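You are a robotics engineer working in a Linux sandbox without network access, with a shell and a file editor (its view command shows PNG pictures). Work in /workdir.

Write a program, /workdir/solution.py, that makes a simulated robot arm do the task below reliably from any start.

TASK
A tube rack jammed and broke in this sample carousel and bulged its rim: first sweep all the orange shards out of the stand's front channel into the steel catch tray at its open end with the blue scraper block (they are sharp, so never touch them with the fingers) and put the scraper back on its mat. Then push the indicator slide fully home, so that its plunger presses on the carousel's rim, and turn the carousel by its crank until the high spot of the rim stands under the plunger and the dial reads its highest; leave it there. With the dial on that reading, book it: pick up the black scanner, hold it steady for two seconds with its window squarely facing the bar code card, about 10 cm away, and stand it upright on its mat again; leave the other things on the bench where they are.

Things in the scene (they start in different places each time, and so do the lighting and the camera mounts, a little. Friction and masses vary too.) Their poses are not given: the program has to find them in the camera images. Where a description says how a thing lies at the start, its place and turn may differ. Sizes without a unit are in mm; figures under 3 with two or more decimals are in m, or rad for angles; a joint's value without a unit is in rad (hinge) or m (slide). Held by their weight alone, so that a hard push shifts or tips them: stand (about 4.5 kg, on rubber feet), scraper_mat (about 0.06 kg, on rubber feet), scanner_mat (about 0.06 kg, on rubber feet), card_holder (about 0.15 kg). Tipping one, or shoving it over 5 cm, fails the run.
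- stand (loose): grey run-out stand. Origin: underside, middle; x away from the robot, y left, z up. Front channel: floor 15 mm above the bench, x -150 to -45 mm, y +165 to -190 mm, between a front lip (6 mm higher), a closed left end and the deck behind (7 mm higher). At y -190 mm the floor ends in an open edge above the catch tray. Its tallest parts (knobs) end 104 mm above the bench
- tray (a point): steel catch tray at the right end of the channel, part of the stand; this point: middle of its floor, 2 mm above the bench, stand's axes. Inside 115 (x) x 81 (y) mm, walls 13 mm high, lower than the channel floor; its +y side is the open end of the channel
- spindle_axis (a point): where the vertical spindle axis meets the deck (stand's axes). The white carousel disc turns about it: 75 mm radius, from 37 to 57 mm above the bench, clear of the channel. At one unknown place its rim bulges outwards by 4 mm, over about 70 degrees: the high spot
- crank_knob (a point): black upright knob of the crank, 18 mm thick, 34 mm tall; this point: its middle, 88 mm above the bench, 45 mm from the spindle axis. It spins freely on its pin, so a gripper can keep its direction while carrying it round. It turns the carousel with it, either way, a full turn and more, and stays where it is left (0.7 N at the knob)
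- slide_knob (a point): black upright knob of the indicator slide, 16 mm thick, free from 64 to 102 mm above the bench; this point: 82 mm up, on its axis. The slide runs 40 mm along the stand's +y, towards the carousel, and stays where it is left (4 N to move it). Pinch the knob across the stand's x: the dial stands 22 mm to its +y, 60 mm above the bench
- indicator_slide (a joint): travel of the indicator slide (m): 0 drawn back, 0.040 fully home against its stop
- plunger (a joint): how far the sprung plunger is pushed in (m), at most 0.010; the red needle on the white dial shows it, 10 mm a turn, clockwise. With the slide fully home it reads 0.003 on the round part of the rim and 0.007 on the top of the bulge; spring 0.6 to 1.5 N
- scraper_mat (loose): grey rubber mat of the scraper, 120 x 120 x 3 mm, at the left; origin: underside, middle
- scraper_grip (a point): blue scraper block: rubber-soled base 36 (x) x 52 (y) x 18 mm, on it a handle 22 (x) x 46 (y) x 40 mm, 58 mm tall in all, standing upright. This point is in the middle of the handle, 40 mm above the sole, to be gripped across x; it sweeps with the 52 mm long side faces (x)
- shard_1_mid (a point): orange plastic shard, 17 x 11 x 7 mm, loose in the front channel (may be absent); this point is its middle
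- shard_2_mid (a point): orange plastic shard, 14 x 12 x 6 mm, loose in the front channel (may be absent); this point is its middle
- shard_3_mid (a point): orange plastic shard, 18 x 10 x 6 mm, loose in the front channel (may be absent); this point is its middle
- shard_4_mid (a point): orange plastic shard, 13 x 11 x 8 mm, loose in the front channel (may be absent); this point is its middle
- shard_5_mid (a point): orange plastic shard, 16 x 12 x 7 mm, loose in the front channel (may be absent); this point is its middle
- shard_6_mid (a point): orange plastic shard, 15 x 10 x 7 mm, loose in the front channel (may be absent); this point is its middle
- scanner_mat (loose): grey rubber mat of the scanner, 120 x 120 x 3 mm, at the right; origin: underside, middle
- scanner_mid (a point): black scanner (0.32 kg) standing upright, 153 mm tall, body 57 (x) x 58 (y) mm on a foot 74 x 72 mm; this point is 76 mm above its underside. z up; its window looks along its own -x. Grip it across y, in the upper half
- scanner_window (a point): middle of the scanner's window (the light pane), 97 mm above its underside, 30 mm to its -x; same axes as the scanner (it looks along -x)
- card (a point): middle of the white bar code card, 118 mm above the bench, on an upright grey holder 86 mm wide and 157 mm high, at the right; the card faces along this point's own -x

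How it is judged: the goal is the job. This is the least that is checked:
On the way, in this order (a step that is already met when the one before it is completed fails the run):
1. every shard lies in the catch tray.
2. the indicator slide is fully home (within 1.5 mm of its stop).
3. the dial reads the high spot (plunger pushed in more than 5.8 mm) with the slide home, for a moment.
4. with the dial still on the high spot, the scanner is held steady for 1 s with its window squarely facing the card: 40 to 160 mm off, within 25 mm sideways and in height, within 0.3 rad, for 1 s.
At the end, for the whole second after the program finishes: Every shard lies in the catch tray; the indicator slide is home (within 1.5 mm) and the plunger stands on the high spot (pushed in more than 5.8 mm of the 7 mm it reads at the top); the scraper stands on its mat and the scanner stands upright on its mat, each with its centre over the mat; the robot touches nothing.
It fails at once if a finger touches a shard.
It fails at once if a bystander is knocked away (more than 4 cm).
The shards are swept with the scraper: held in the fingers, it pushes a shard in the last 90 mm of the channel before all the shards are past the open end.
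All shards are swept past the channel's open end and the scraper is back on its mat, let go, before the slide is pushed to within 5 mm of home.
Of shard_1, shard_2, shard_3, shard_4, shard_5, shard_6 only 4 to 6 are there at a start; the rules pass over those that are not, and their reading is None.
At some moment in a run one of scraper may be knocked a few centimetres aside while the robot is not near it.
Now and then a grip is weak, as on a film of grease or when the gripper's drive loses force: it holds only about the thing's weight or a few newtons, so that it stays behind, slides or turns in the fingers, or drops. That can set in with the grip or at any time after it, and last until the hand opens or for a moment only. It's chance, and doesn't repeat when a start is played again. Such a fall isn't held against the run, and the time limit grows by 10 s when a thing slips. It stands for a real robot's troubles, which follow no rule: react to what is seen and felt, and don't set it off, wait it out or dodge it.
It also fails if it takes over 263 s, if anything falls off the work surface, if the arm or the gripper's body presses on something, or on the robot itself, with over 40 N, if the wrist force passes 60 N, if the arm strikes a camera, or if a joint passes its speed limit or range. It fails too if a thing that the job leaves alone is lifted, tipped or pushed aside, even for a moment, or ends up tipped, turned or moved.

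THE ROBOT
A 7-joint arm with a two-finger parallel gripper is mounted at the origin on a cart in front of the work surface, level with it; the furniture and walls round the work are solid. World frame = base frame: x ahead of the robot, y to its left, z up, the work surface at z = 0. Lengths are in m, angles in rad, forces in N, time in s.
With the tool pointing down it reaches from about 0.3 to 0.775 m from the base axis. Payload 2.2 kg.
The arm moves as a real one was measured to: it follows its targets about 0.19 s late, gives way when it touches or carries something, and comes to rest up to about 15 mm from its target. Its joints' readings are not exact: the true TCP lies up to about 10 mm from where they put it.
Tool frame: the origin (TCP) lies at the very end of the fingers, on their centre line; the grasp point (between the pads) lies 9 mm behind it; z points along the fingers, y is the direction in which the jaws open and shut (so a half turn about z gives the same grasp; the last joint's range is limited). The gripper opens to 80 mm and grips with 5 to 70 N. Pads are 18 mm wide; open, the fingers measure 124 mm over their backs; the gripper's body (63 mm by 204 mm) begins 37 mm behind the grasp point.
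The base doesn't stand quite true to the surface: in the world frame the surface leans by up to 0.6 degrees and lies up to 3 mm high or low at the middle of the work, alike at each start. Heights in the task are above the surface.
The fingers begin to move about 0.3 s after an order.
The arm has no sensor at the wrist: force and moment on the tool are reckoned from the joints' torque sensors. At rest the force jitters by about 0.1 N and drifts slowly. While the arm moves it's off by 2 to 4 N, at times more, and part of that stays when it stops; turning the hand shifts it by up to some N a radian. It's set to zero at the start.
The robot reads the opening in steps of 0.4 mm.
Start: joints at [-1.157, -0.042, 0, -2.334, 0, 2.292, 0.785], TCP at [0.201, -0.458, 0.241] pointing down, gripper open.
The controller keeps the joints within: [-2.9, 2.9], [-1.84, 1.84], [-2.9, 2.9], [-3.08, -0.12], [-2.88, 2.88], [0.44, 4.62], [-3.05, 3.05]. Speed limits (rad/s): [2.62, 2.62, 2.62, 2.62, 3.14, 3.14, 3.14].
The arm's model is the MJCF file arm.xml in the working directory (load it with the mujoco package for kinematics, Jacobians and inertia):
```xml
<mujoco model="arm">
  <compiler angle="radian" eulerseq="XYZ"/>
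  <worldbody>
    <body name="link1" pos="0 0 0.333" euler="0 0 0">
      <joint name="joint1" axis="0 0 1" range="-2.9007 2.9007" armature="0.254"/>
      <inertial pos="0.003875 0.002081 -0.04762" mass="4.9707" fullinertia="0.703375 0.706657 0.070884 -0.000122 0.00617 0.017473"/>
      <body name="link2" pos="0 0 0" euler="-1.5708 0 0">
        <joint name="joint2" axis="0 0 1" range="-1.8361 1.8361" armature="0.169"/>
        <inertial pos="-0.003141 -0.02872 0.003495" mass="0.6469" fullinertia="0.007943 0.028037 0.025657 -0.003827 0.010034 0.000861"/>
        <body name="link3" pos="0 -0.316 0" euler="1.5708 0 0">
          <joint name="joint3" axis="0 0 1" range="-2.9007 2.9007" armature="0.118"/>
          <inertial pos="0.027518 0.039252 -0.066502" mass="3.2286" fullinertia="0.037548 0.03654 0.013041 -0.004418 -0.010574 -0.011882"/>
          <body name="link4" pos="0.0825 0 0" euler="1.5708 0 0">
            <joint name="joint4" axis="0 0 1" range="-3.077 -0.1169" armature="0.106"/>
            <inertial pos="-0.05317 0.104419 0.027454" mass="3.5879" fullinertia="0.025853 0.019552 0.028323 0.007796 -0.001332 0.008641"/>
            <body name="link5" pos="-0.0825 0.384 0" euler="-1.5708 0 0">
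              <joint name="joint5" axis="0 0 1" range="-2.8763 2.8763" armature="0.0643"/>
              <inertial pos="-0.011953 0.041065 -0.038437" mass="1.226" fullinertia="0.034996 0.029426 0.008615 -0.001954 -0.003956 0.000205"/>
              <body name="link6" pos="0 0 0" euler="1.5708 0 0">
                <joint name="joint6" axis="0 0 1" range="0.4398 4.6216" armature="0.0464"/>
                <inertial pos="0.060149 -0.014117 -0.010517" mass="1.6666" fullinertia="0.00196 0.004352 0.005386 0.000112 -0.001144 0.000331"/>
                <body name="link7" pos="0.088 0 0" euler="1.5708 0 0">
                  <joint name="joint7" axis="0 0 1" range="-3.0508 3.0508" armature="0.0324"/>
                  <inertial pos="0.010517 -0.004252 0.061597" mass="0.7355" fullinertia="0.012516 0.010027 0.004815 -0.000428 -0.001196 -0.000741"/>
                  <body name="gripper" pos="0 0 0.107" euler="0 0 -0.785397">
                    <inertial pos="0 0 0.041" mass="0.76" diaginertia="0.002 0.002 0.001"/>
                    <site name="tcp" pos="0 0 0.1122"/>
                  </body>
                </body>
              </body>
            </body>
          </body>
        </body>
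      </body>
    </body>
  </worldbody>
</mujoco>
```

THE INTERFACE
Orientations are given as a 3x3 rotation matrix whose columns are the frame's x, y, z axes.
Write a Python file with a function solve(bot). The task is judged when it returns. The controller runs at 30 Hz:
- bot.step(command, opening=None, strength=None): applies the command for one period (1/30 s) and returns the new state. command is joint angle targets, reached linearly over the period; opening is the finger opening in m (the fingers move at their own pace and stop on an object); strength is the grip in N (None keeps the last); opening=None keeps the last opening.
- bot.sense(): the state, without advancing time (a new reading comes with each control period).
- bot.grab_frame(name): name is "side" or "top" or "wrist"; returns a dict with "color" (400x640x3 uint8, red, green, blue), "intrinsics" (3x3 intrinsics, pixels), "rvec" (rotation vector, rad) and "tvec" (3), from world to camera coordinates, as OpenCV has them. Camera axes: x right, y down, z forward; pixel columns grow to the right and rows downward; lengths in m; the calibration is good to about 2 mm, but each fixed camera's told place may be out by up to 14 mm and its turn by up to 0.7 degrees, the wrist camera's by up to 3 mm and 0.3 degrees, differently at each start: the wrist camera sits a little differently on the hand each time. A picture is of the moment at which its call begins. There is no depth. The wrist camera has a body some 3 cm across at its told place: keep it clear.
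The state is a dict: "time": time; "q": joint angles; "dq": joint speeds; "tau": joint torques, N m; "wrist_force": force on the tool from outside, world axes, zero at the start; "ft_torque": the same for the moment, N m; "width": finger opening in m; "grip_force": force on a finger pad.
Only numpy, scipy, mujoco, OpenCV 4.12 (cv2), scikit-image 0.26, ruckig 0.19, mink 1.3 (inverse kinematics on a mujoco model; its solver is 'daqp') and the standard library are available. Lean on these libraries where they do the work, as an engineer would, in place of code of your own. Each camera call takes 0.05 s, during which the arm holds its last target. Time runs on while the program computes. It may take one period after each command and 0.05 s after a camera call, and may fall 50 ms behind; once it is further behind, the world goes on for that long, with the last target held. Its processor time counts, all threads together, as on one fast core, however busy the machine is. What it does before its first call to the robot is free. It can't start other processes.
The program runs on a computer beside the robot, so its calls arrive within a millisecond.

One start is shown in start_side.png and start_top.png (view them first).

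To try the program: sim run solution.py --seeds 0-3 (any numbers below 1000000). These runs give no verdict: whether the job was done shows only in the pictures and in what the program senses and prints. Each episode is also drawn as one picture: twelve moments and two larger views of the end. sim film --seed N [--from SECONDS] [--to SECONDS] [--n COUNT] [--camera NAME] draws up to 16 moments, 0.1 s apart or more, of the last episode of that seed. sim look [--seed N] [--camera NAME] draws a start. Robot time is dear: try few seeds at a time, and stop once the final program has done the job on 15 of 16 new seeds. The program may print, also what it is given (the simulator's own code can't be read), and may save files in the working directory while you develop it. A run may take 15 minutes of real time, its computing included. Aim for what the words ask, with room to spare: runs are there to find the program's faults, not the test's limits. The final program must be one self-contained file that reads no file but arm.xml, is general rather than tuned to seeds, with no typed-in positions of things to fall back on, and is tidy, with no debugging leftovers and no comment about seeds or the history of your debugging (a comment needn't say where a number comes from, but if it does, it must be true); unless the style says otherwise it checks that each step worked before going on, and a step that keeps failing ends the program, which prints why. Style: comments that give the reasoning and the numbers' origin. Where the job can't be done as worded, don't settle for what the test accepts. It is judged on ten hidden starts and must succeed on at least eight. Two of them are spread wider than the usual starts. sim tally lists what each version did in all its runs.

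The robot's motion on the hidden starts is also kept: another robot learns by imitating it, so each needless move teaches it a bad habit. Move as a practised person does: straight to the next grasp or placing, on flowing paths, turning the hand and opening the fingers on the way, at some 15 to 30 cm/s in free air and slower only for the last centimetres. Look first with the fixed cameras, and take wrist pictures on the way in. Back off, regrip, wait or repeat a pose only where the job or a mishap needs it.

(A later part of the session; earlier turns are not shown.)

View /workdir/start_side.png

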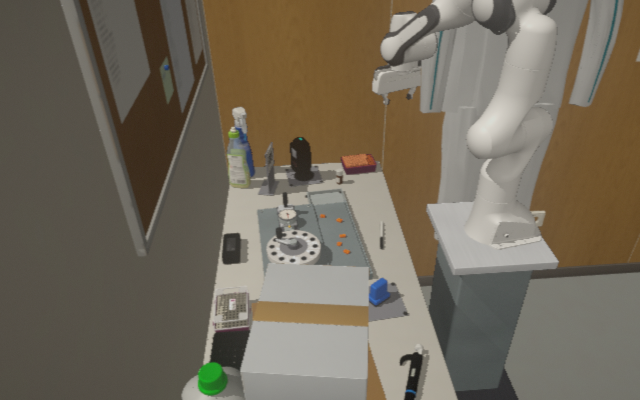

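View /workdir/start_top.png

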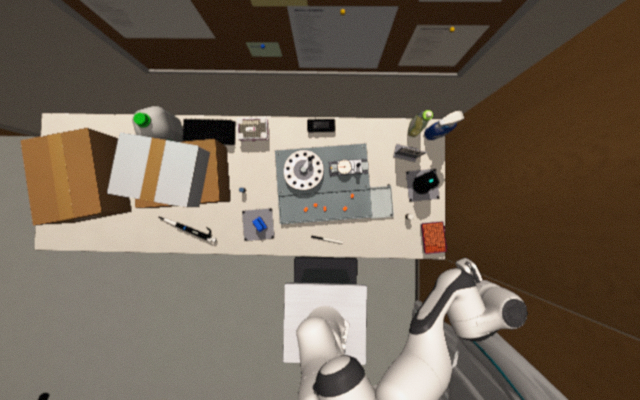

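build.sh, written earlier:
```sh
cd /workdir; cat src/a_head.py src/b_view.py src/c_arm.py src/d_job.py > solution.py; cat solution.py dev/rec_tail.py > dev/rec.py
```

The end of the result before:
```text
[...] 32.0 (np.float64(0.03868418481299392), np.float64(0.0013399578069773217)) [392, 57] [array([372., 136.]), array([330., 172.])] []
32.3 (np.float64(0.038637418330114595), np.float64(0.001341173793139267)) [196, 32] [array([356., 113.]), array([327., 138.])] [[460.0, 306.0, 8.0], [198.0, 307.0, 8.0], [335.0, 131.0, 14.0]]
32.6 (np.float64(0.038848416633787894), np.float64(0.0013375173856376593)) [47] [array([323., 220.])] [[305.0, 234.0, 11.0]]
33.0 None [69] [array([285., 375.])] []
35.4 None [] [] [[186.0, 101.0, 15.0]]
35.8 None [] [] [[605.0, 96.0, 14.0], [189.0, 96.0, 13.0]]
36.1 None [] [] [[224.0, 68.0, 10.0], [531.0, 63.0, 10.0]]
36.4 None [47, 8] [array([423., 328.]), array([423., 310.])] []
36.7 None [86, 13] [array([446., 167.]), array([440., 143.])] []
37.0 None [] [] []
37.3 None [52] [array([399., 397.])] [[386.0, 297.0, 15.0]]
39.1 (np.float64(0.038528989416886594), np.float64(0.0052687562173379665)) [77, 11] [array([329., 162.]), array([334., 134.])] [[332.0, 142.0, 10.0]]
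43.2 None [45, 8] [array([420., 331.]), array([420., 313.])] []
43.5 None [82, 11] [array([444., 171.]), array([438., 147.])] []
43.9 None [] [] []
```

```bash
cd /workdir && python dev/show.py a198ca 35.5 40 && cp pics/w.png pics/w1.png && cp pics/p.png pics/b.png && python dev/show.py 799514 30.5 35 && python -c "
import cv2,numpy as np
cv2.imwrite('pics/w.png',np.vstack([cv2.imread('pics/w1.png'),cv2.imread('pics/w.png')]))
cv2.imwrite('pics/p.png',cv2.resize(np.hstack([cv2.imread('pics/b.png'),cv2.imread('pics/p.png')]),None,fx=.6,fy=.8,interpolation=cv2.INTER_AREA))"; sim film --seed 8 --from 37 --to 39 --n 12 --camera side;  sim film --seed 9 --from 31.8 --to 33.8 --n 12 --camera side
```

View /workdir/pics/w.png

View /workdir/pics/p.png

```text
picture: /workdir/pics/part_4_8.png
picture: /workdir/pics/part_5_9.png
```

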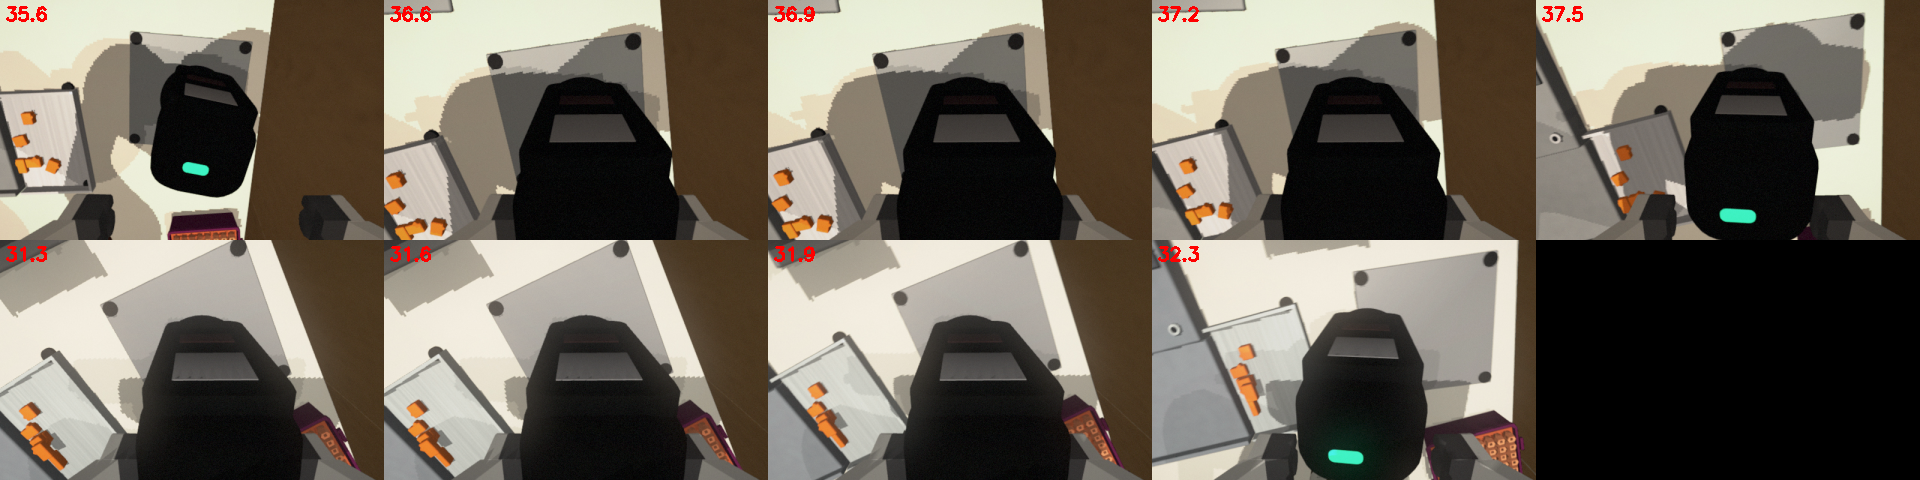

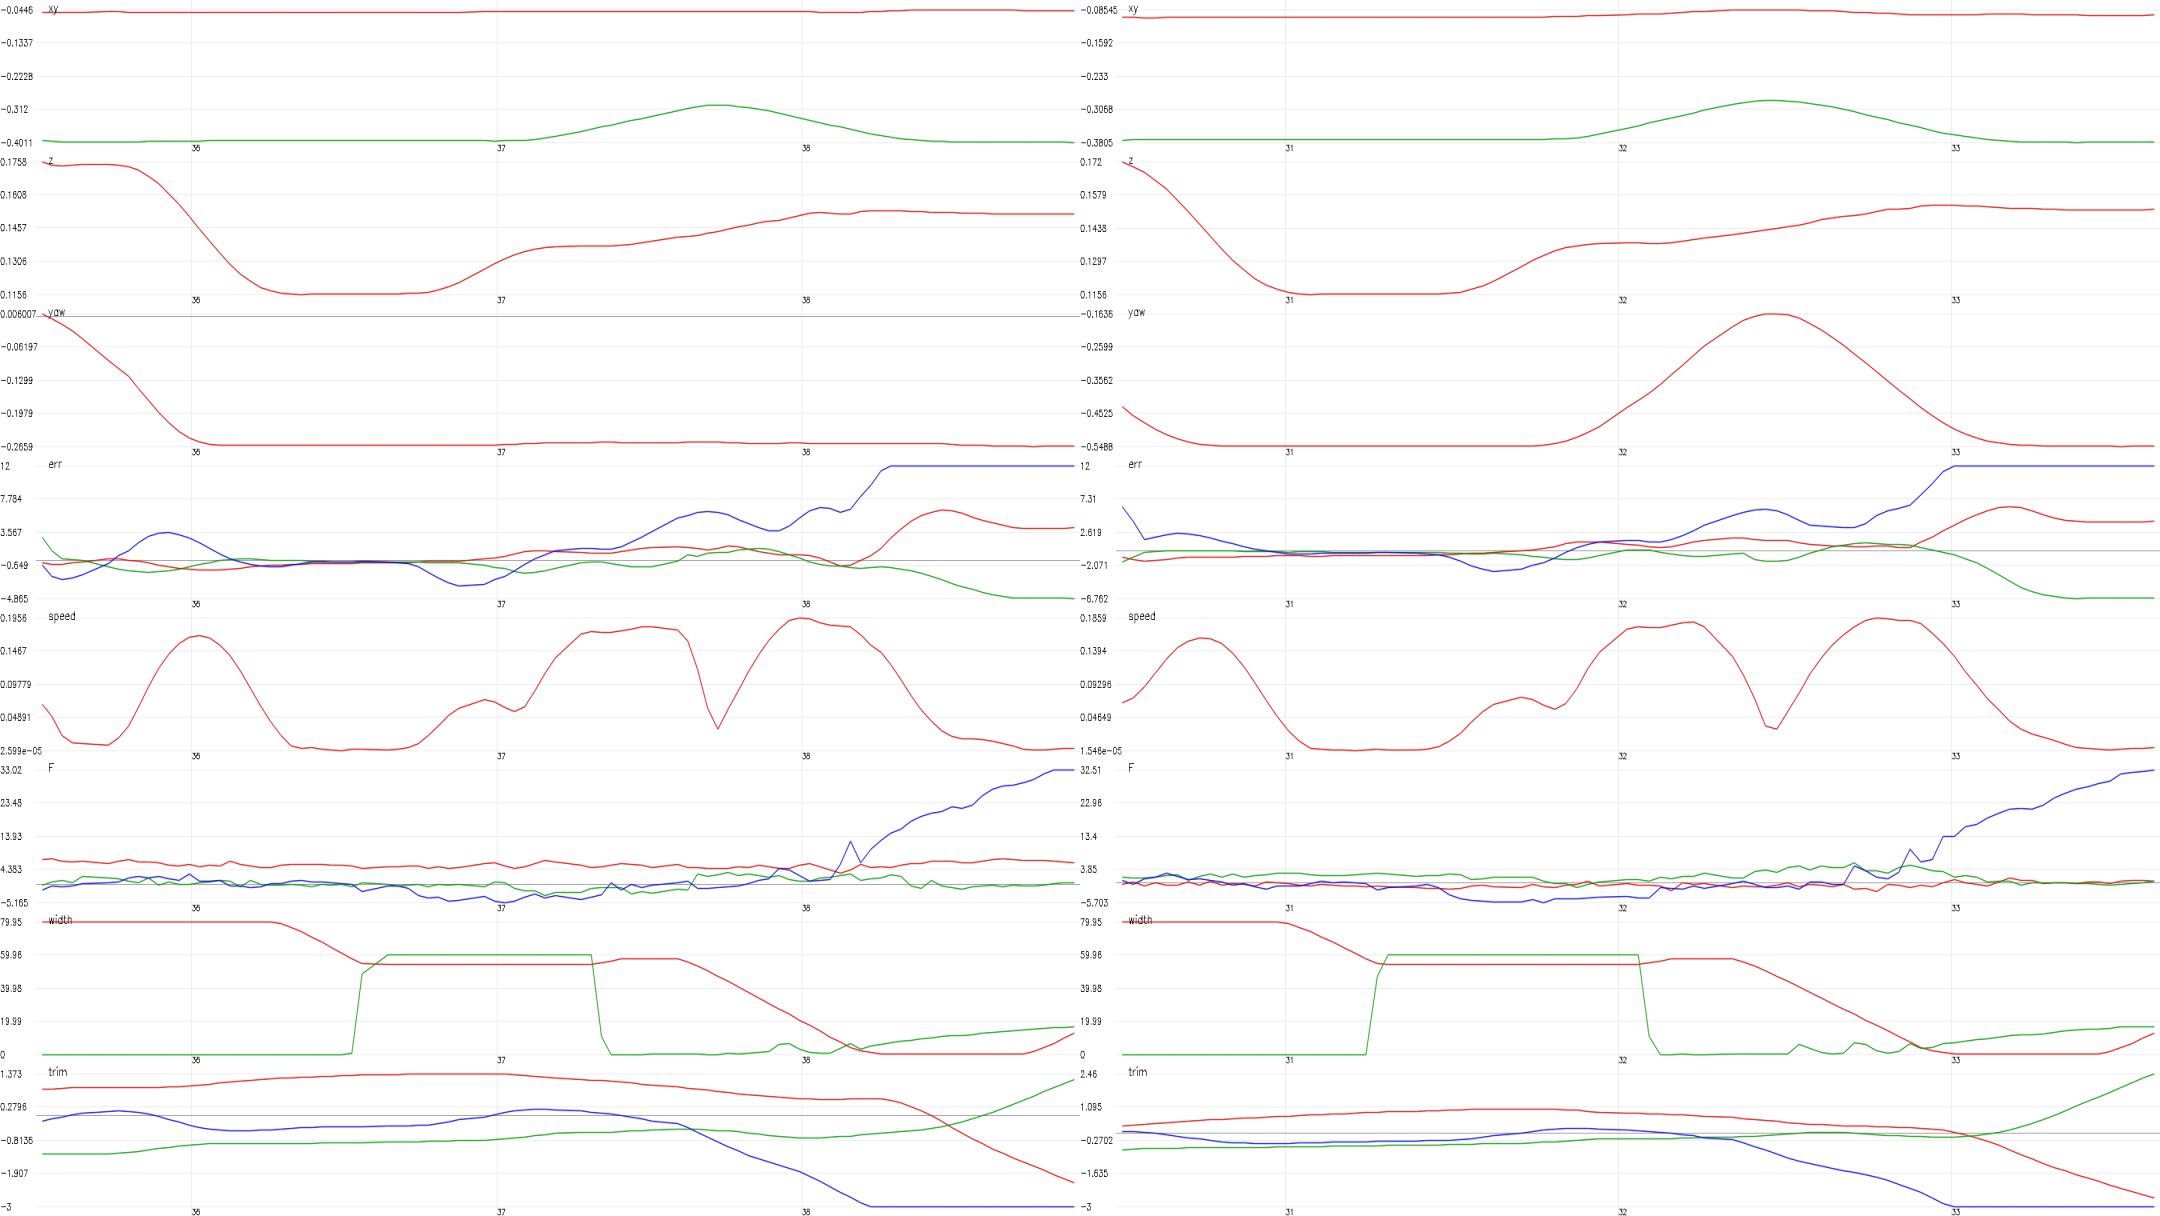

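View /workdir/pics/part_4_8.png

View /workdir/pics/film_35_9.png

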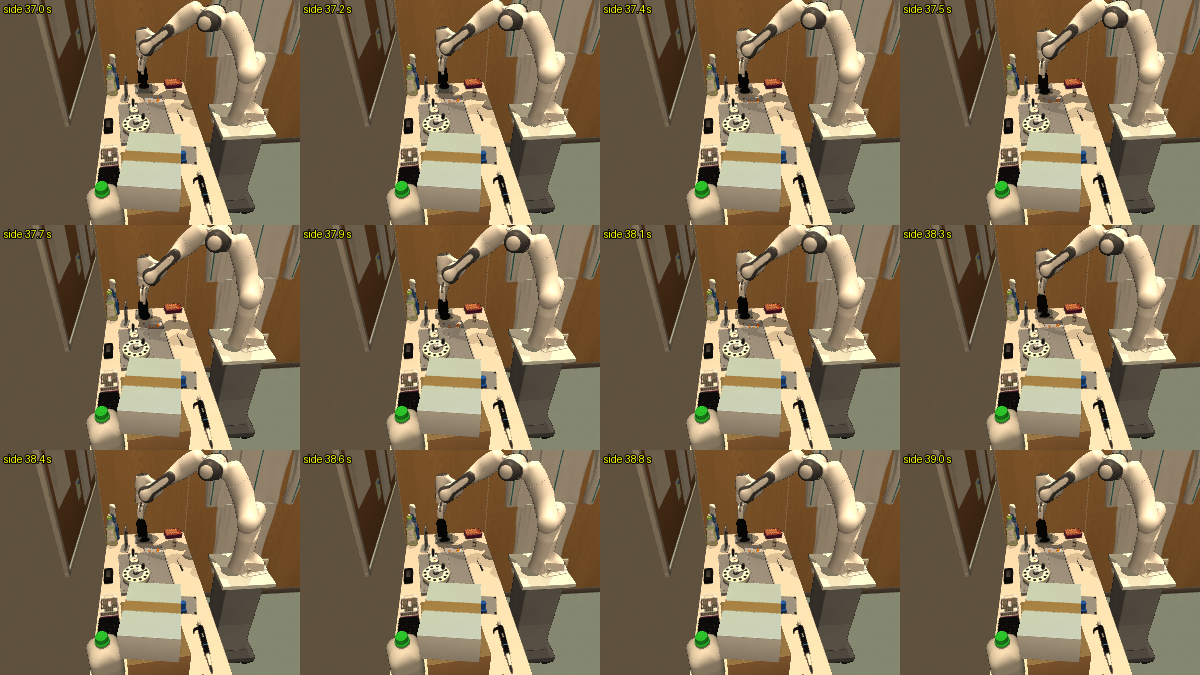

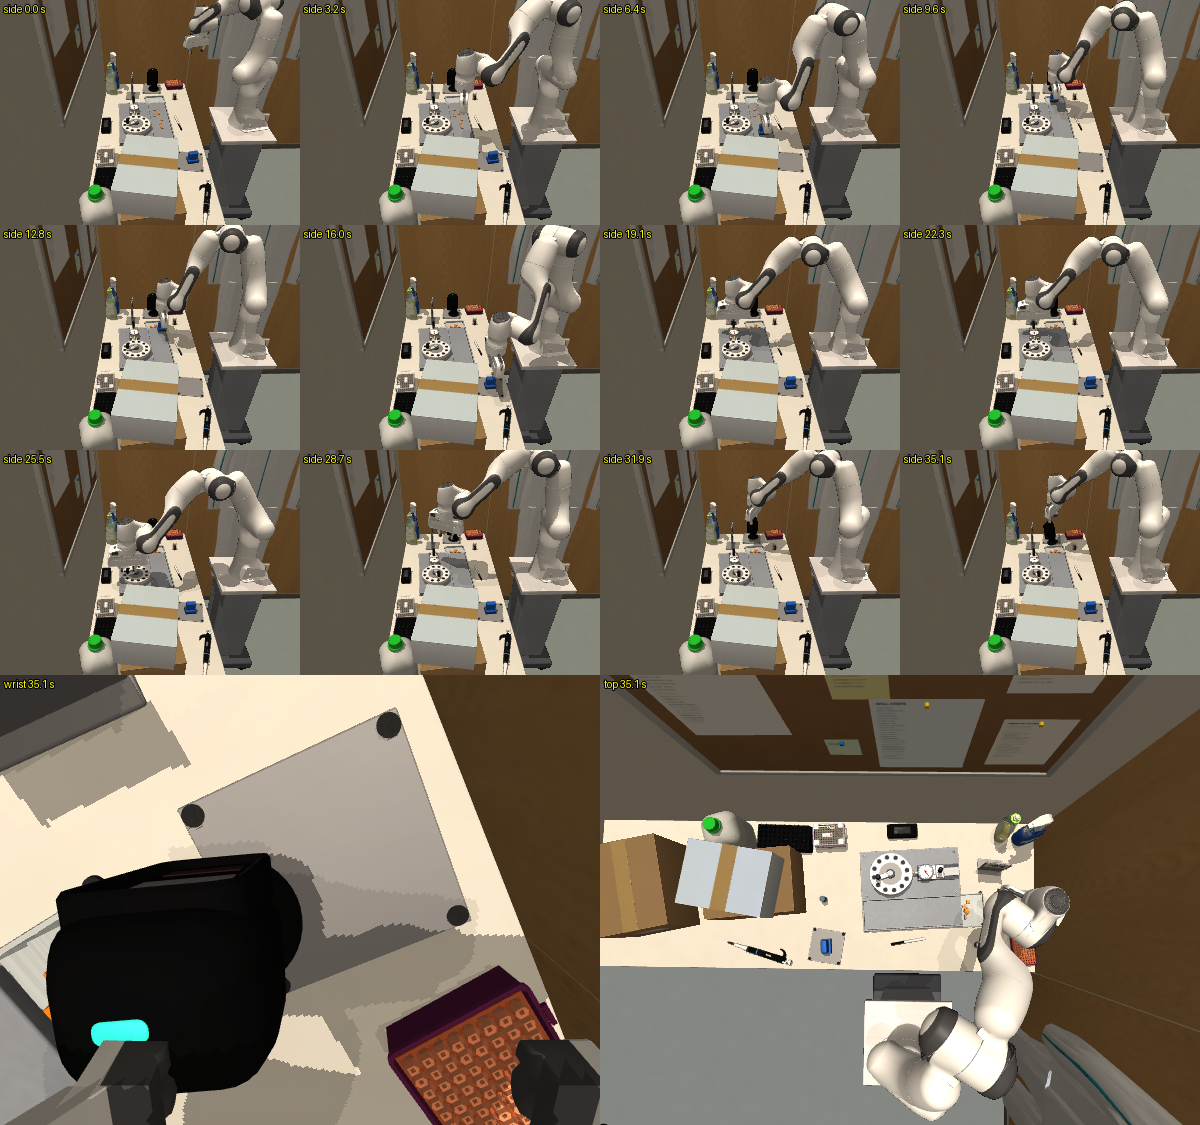

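```bash
cd /workdir && (cd dev && python - <<'E'
from ed import *
between('d_job.py','    def save_scanner(self):','    def book_reading','''    def save_scanner(self):
        """After a slip: if it still hangs in the fingers, stand it down here or, over the stand, on its mat.

        Its top is domed, so once it has sunk a centimetre the pads only squeeze it out. It has then
        landed, or nearly, and the hand had best stop and open.
        """
        arm = self.arm
        arm.brake(0.2)
        try:
            self.check_scanner(self.wrist_view(), rows=14)
            if self.foot_is_level(arm.goal):
                arm.move(z=self.scanner_grasp(arm.goal)[2], speed=0.15)
            else:
                arm.move(z=arm.goal[2] + 0.010)
                self.carry_scanner(self.scanner_home, True)
            self.play(arm.end - 0.3)
        except Slipped:
            arm.brake(0.2)
        self.scanner = arm.goal[[0, 1, 3]]

''')
between('d_job.py','    def scanner_ground(self, xy):','    def scanner_grasp','''    def scanner_ground(self, xy):
        """The height of what is under the scanner's middle; its mat, when it is near its first place."""
        under = [part[4] for part in STAND_PARTS[:-1] if gap_to_box(xy[:2], part) == 0]
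        return max(under + [MAT_Z if np.linalg.norm(xy[:2] - self.scanner_home[:2]) < 0.07 else 0.0])

    @staticmethod
    def foot_is_level(xy):
        return min(gap_to_box(xy[:2], part) for part in STAND_PARTS) > FOOT_RADIUS - 0.003

''')
sub('d_job.py',('def check_scanner(self, view):','def check_scanner(self, view, rows=6):'),('abs(row - self.pane) > 6:','abs(row - self.pane) > rows:'),
('if not booked and self.scanner_ground(self.scanner) <= MAT_Z:','if not booked and (attempt == 0 or self.foot_is_level(self.scanner)):'))
E
) && sh dev/build.sh && cat > dev/f1.py <<'E'


# dev only: let things slip at chosen moments
import inspect
fired={}
def fault(j,o,f):
    a=j.arm;st=[x.function for x in inspect.stack(0)];t=a.state['time'];p=a.pose;odd=j.stand[0]>.572
    near=np.linalg.norm(p[:2]-plan_reading(j.card)[:2])<.005 if 'book_reading' in st else False
    for name,cond,T,op in (
        ('scan','book_reading' in st and j.held_width and (p[2]>.13 if odd else near),.1,.056),):
        if cond and name not in fired: fired[name]=t;print('  FAULT',name,round(t,2))
        if name in fired and t<fired[name]+T and j.held_width: return op,f
    return o,f
E
cat dev/rec.py dev/f1.py > dev/recf.py; sim run dev/recf.py --seeds 8-9
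```

```text
seed 8: ran (44.73 s, 0.2 s of it while the program computed)
  peaks (forces smoothed over 0.04 s; joint_speed as a share of its limit): {'wrist_N': 8.36, 'joint_speed': 0.5}
  printed:
    channel swept
    slide home: the dial reads 2.76 mm
    high spot: the dial reads 6.71 mm
      FAULT scan 29.7
    the scanner slipped
    reading booked
    job done
    t 43.2333
    rec a198ca cal [ 0.      0.006   0.005   0.0004  0.0139 -0.0035 -0.0009  0.0004  0.0013  0.0009  0.0017 -0.0024 -0.0014  0.5752  0.0082  0.0025  0.0017  0.0038  0.0635 -0.0505  0.004 ] 85
seed 9: ran (42.82 s, 0.22 s of it while the program computed)
  peaks (forces smoothed over 0.04 s; joint_speed as a share of its limit): {'wrist_N': 8.72, 'joint_speed': 0.49}
  printed:
    channel swept
    slide home: the dial reads 2.75 mm
    high spot: the dial reads 6.67 mm
      FAULT scan 28.48
    the scanner slipped
    the scanner slipped
    reading booked
    job done
    t 41.3
    rec 799514 cal [ 0.      0.0053  0.0044 -0.0004  0.0135 -0.0035  0.0009  0.0002 -0.0009  0.001  -0.0021 -0.0014 -0.0001  0.5666  0.0021  0.0031  0.0025  0.0024  0.0601  0.1545  0.0043] 81
seed 8 drawn, picture: /workdir/pics/film_37_8.png
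seed 9 drawn, picture: /workdir/pics/film_37_9.png
2 run
```

```bash
cd /workdir && python dev/show.py a198ca 28.5 45 && cp pics/w.png pics/w1.png && python dev/show.py 799514 28 43
```

View /workdir/pics/w.png

View /workdir/pics/w1.png

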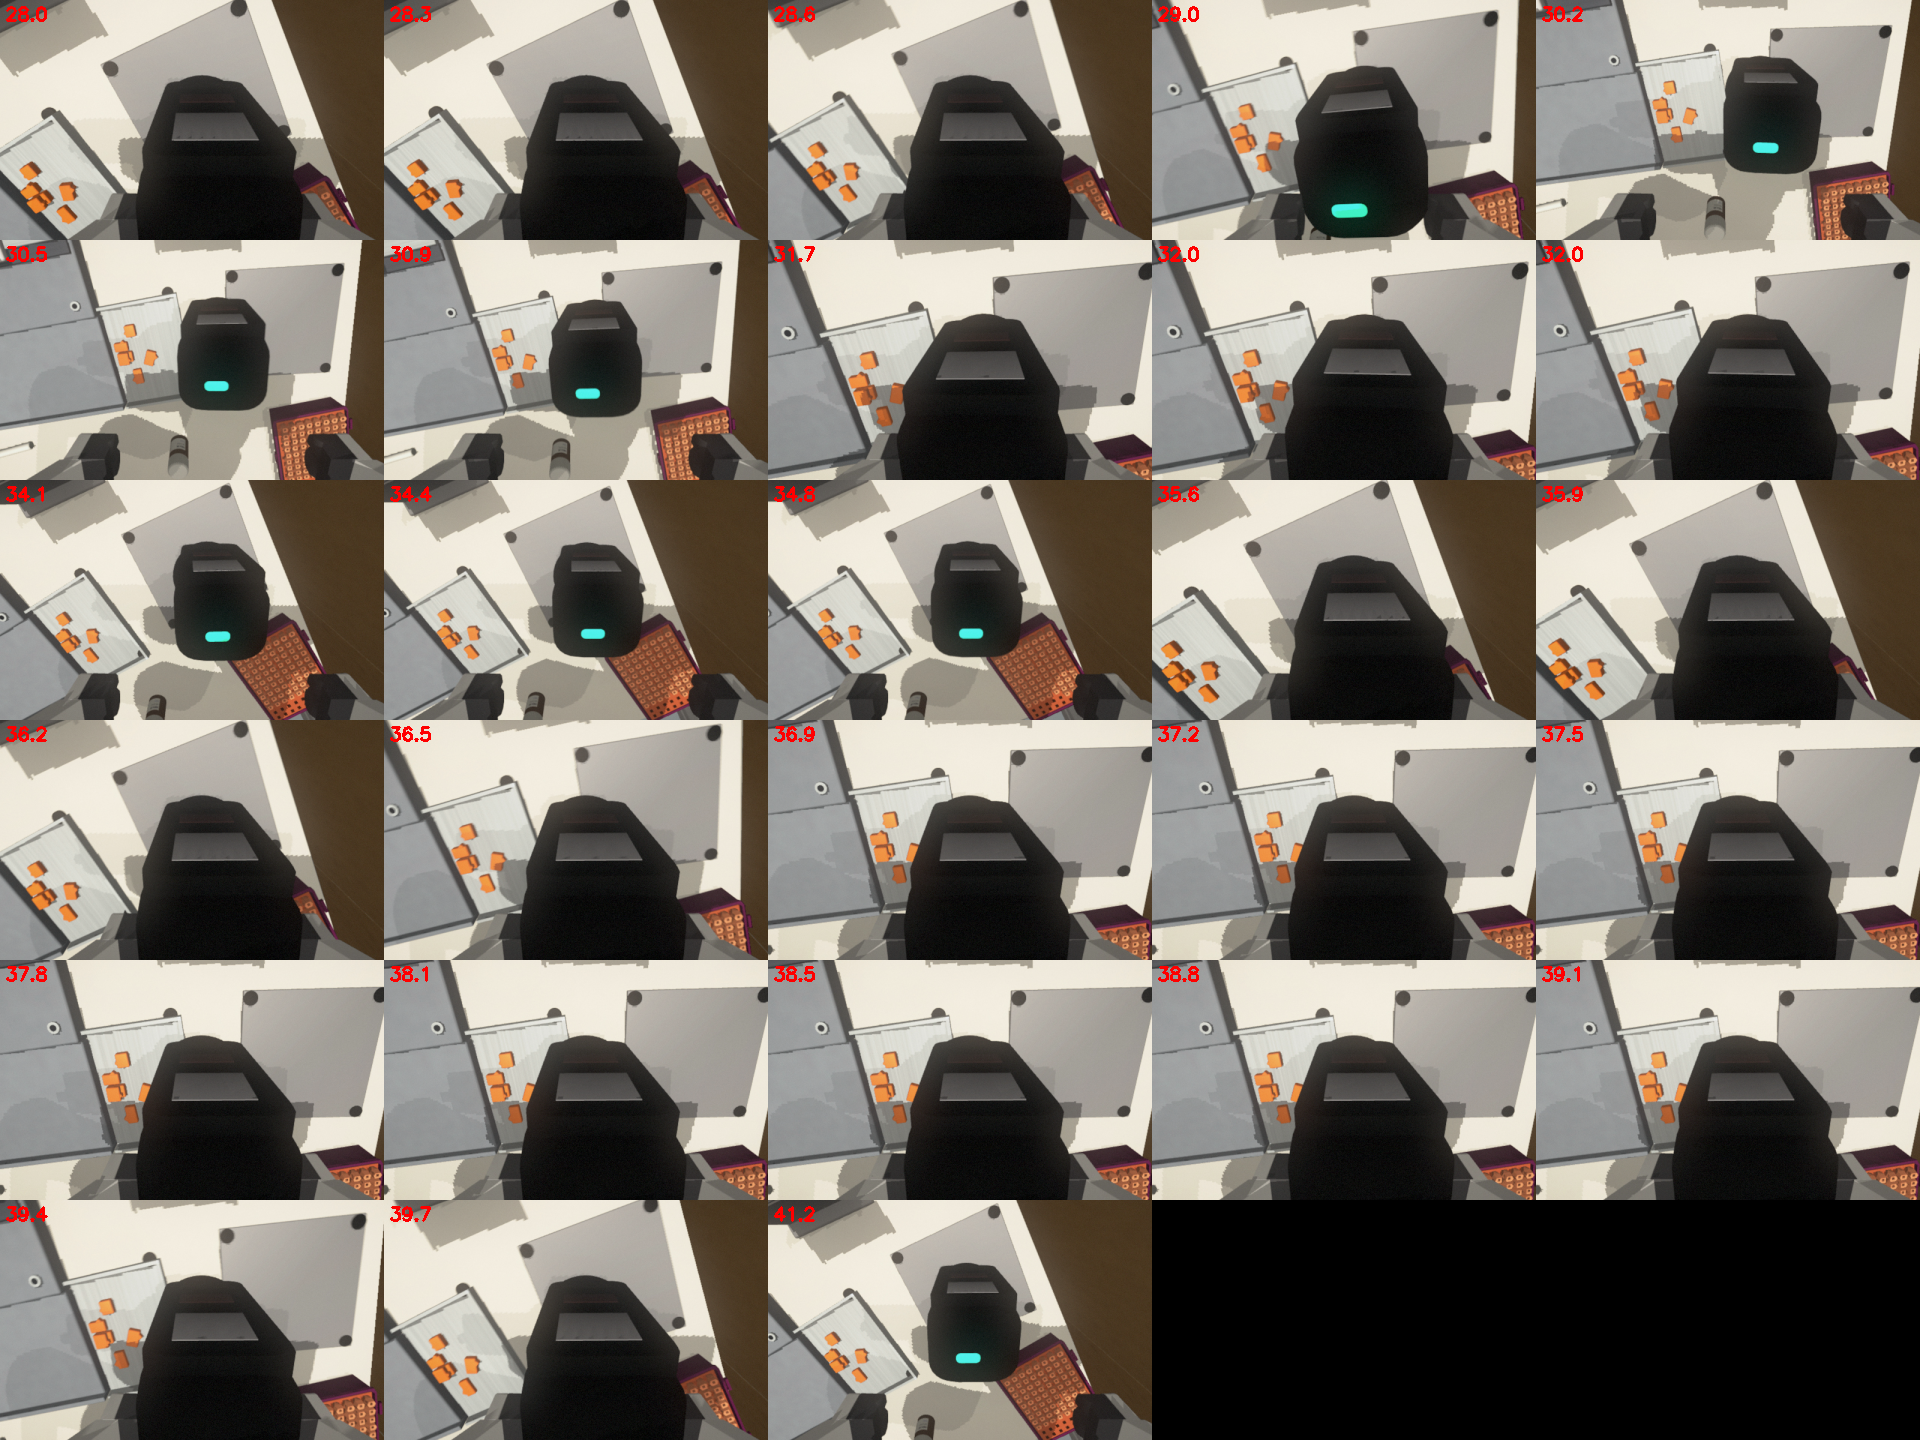

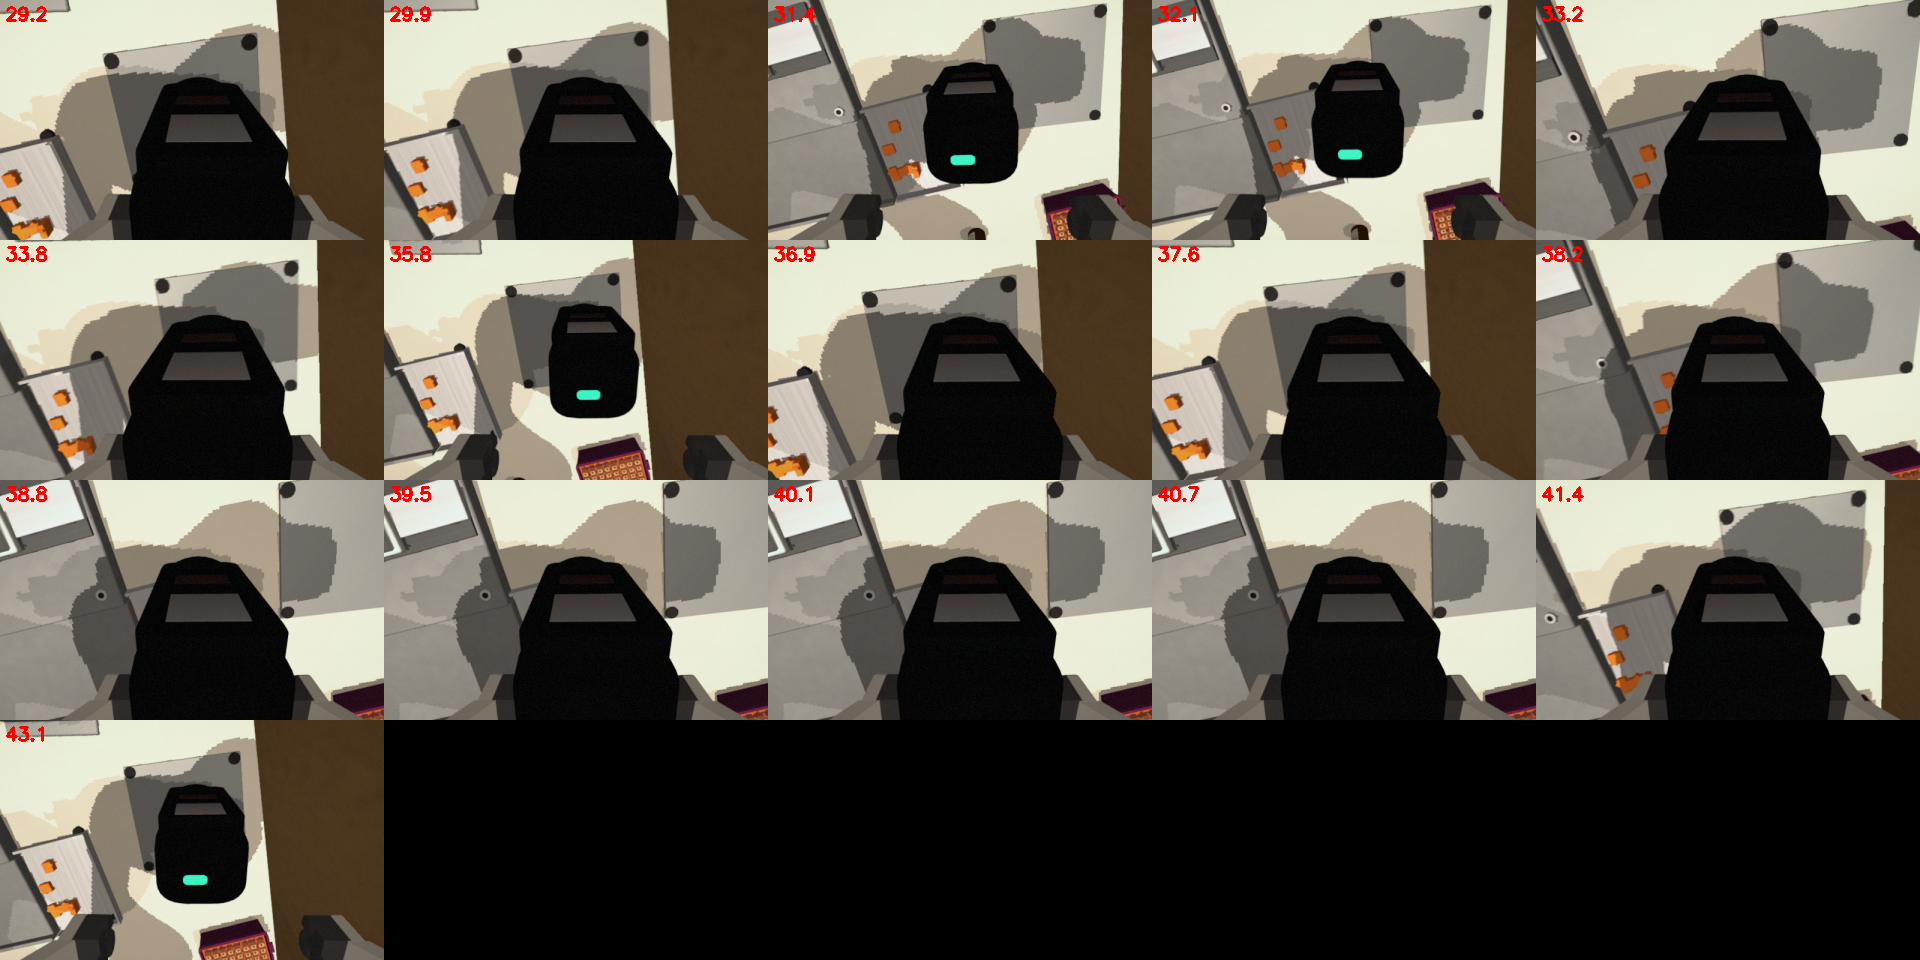

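```bash
cd /workdir && cat > dev/f1.py <<'E'


# dev only: let things slip at chosen moments
import inspect
fired={}
def fault(j,o,f):
    a=j.arm;st=[x.function for x in inspect.stack(0)];t=a.state['time'];p=a.pose
    near=np.linalg.norm(p[:2]-plan_reading(j.card)[:2])<.003 if 'book_reading' in st else False
    for name,cond,T,op in (
        ('stay','close' in st and 'pick_scraper' in st and a.state['width']<.045,1.6,.0221),
        ('bench','carry_scraper' in st and not j.shards and p[1]>.13,1.,.0224),
        ('scan','book_reading' in st and j.held_width and near,.1,.056),):
        if cond and name not in fired: fired[name]=t;print('  FAULT',name,round(t,2))
        if name in fired and t<fired[name]+T and o==0: return op,f
    return o,f
E
cat dev/rec.py dev/f1.py > dev/recf.py; sim run dev/recf.py --seeds 6-7
```

```text
seed 6: ran (29.32 s, 0.13 s of it while the program computed)
  peaks (forces smoothed over 0.04 s; joint_speed as a share of its limit): {'wrist_N': 23.21, 'joint_speed': 0.27}
  printed:
      FAULT stay 4.42
    the scraper slipped
      FAULT bench 18.08
    the scraper slipped
    stopped: could not pick up the scraper
    t 27.9167
    rec c08593 cal [ 0.      0.0061  0.0035 -0.0012  0.0108  0.      0.0045 -0.0002  0.0002  0.0012  0.0008  0.      0.0008  0.5683  0.029   0.0036  0.0027  0.0059 -0.0806 -0.1597  0.0002] 37
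seed 7: ran (31.16 s, 0.09 s of it while the program computed)
  peaks (forces smoothed over 0.04 s; joint_speed as a share of its limit): {'wrist_N': 32.51, 'joint_speed': 0.3}
  printed:
      FAULT stay 4.21
    the scraper slipped
      FAULT bench 19.94
    the scraper slipped
    stopped: could not pick up the scraper
    t 29.7583
    rec 35a7fd cal [ 0.      0.0046  0.0031 -0.002   0.0112 -0.0003  0.0045 -0.0006  0.0011  0.0009 -0.0001 -0.0003  0.0005  0.5557  0.0178  0.0028  0.0004  0.0031 -0.0039 -0.0556 -0.0001] 34
seed 6 drawn, picture: /workdir/pics/film_39_6.png
seed 7 drawn, picture: /workdir/pics/film_39_7.png
2 run
```

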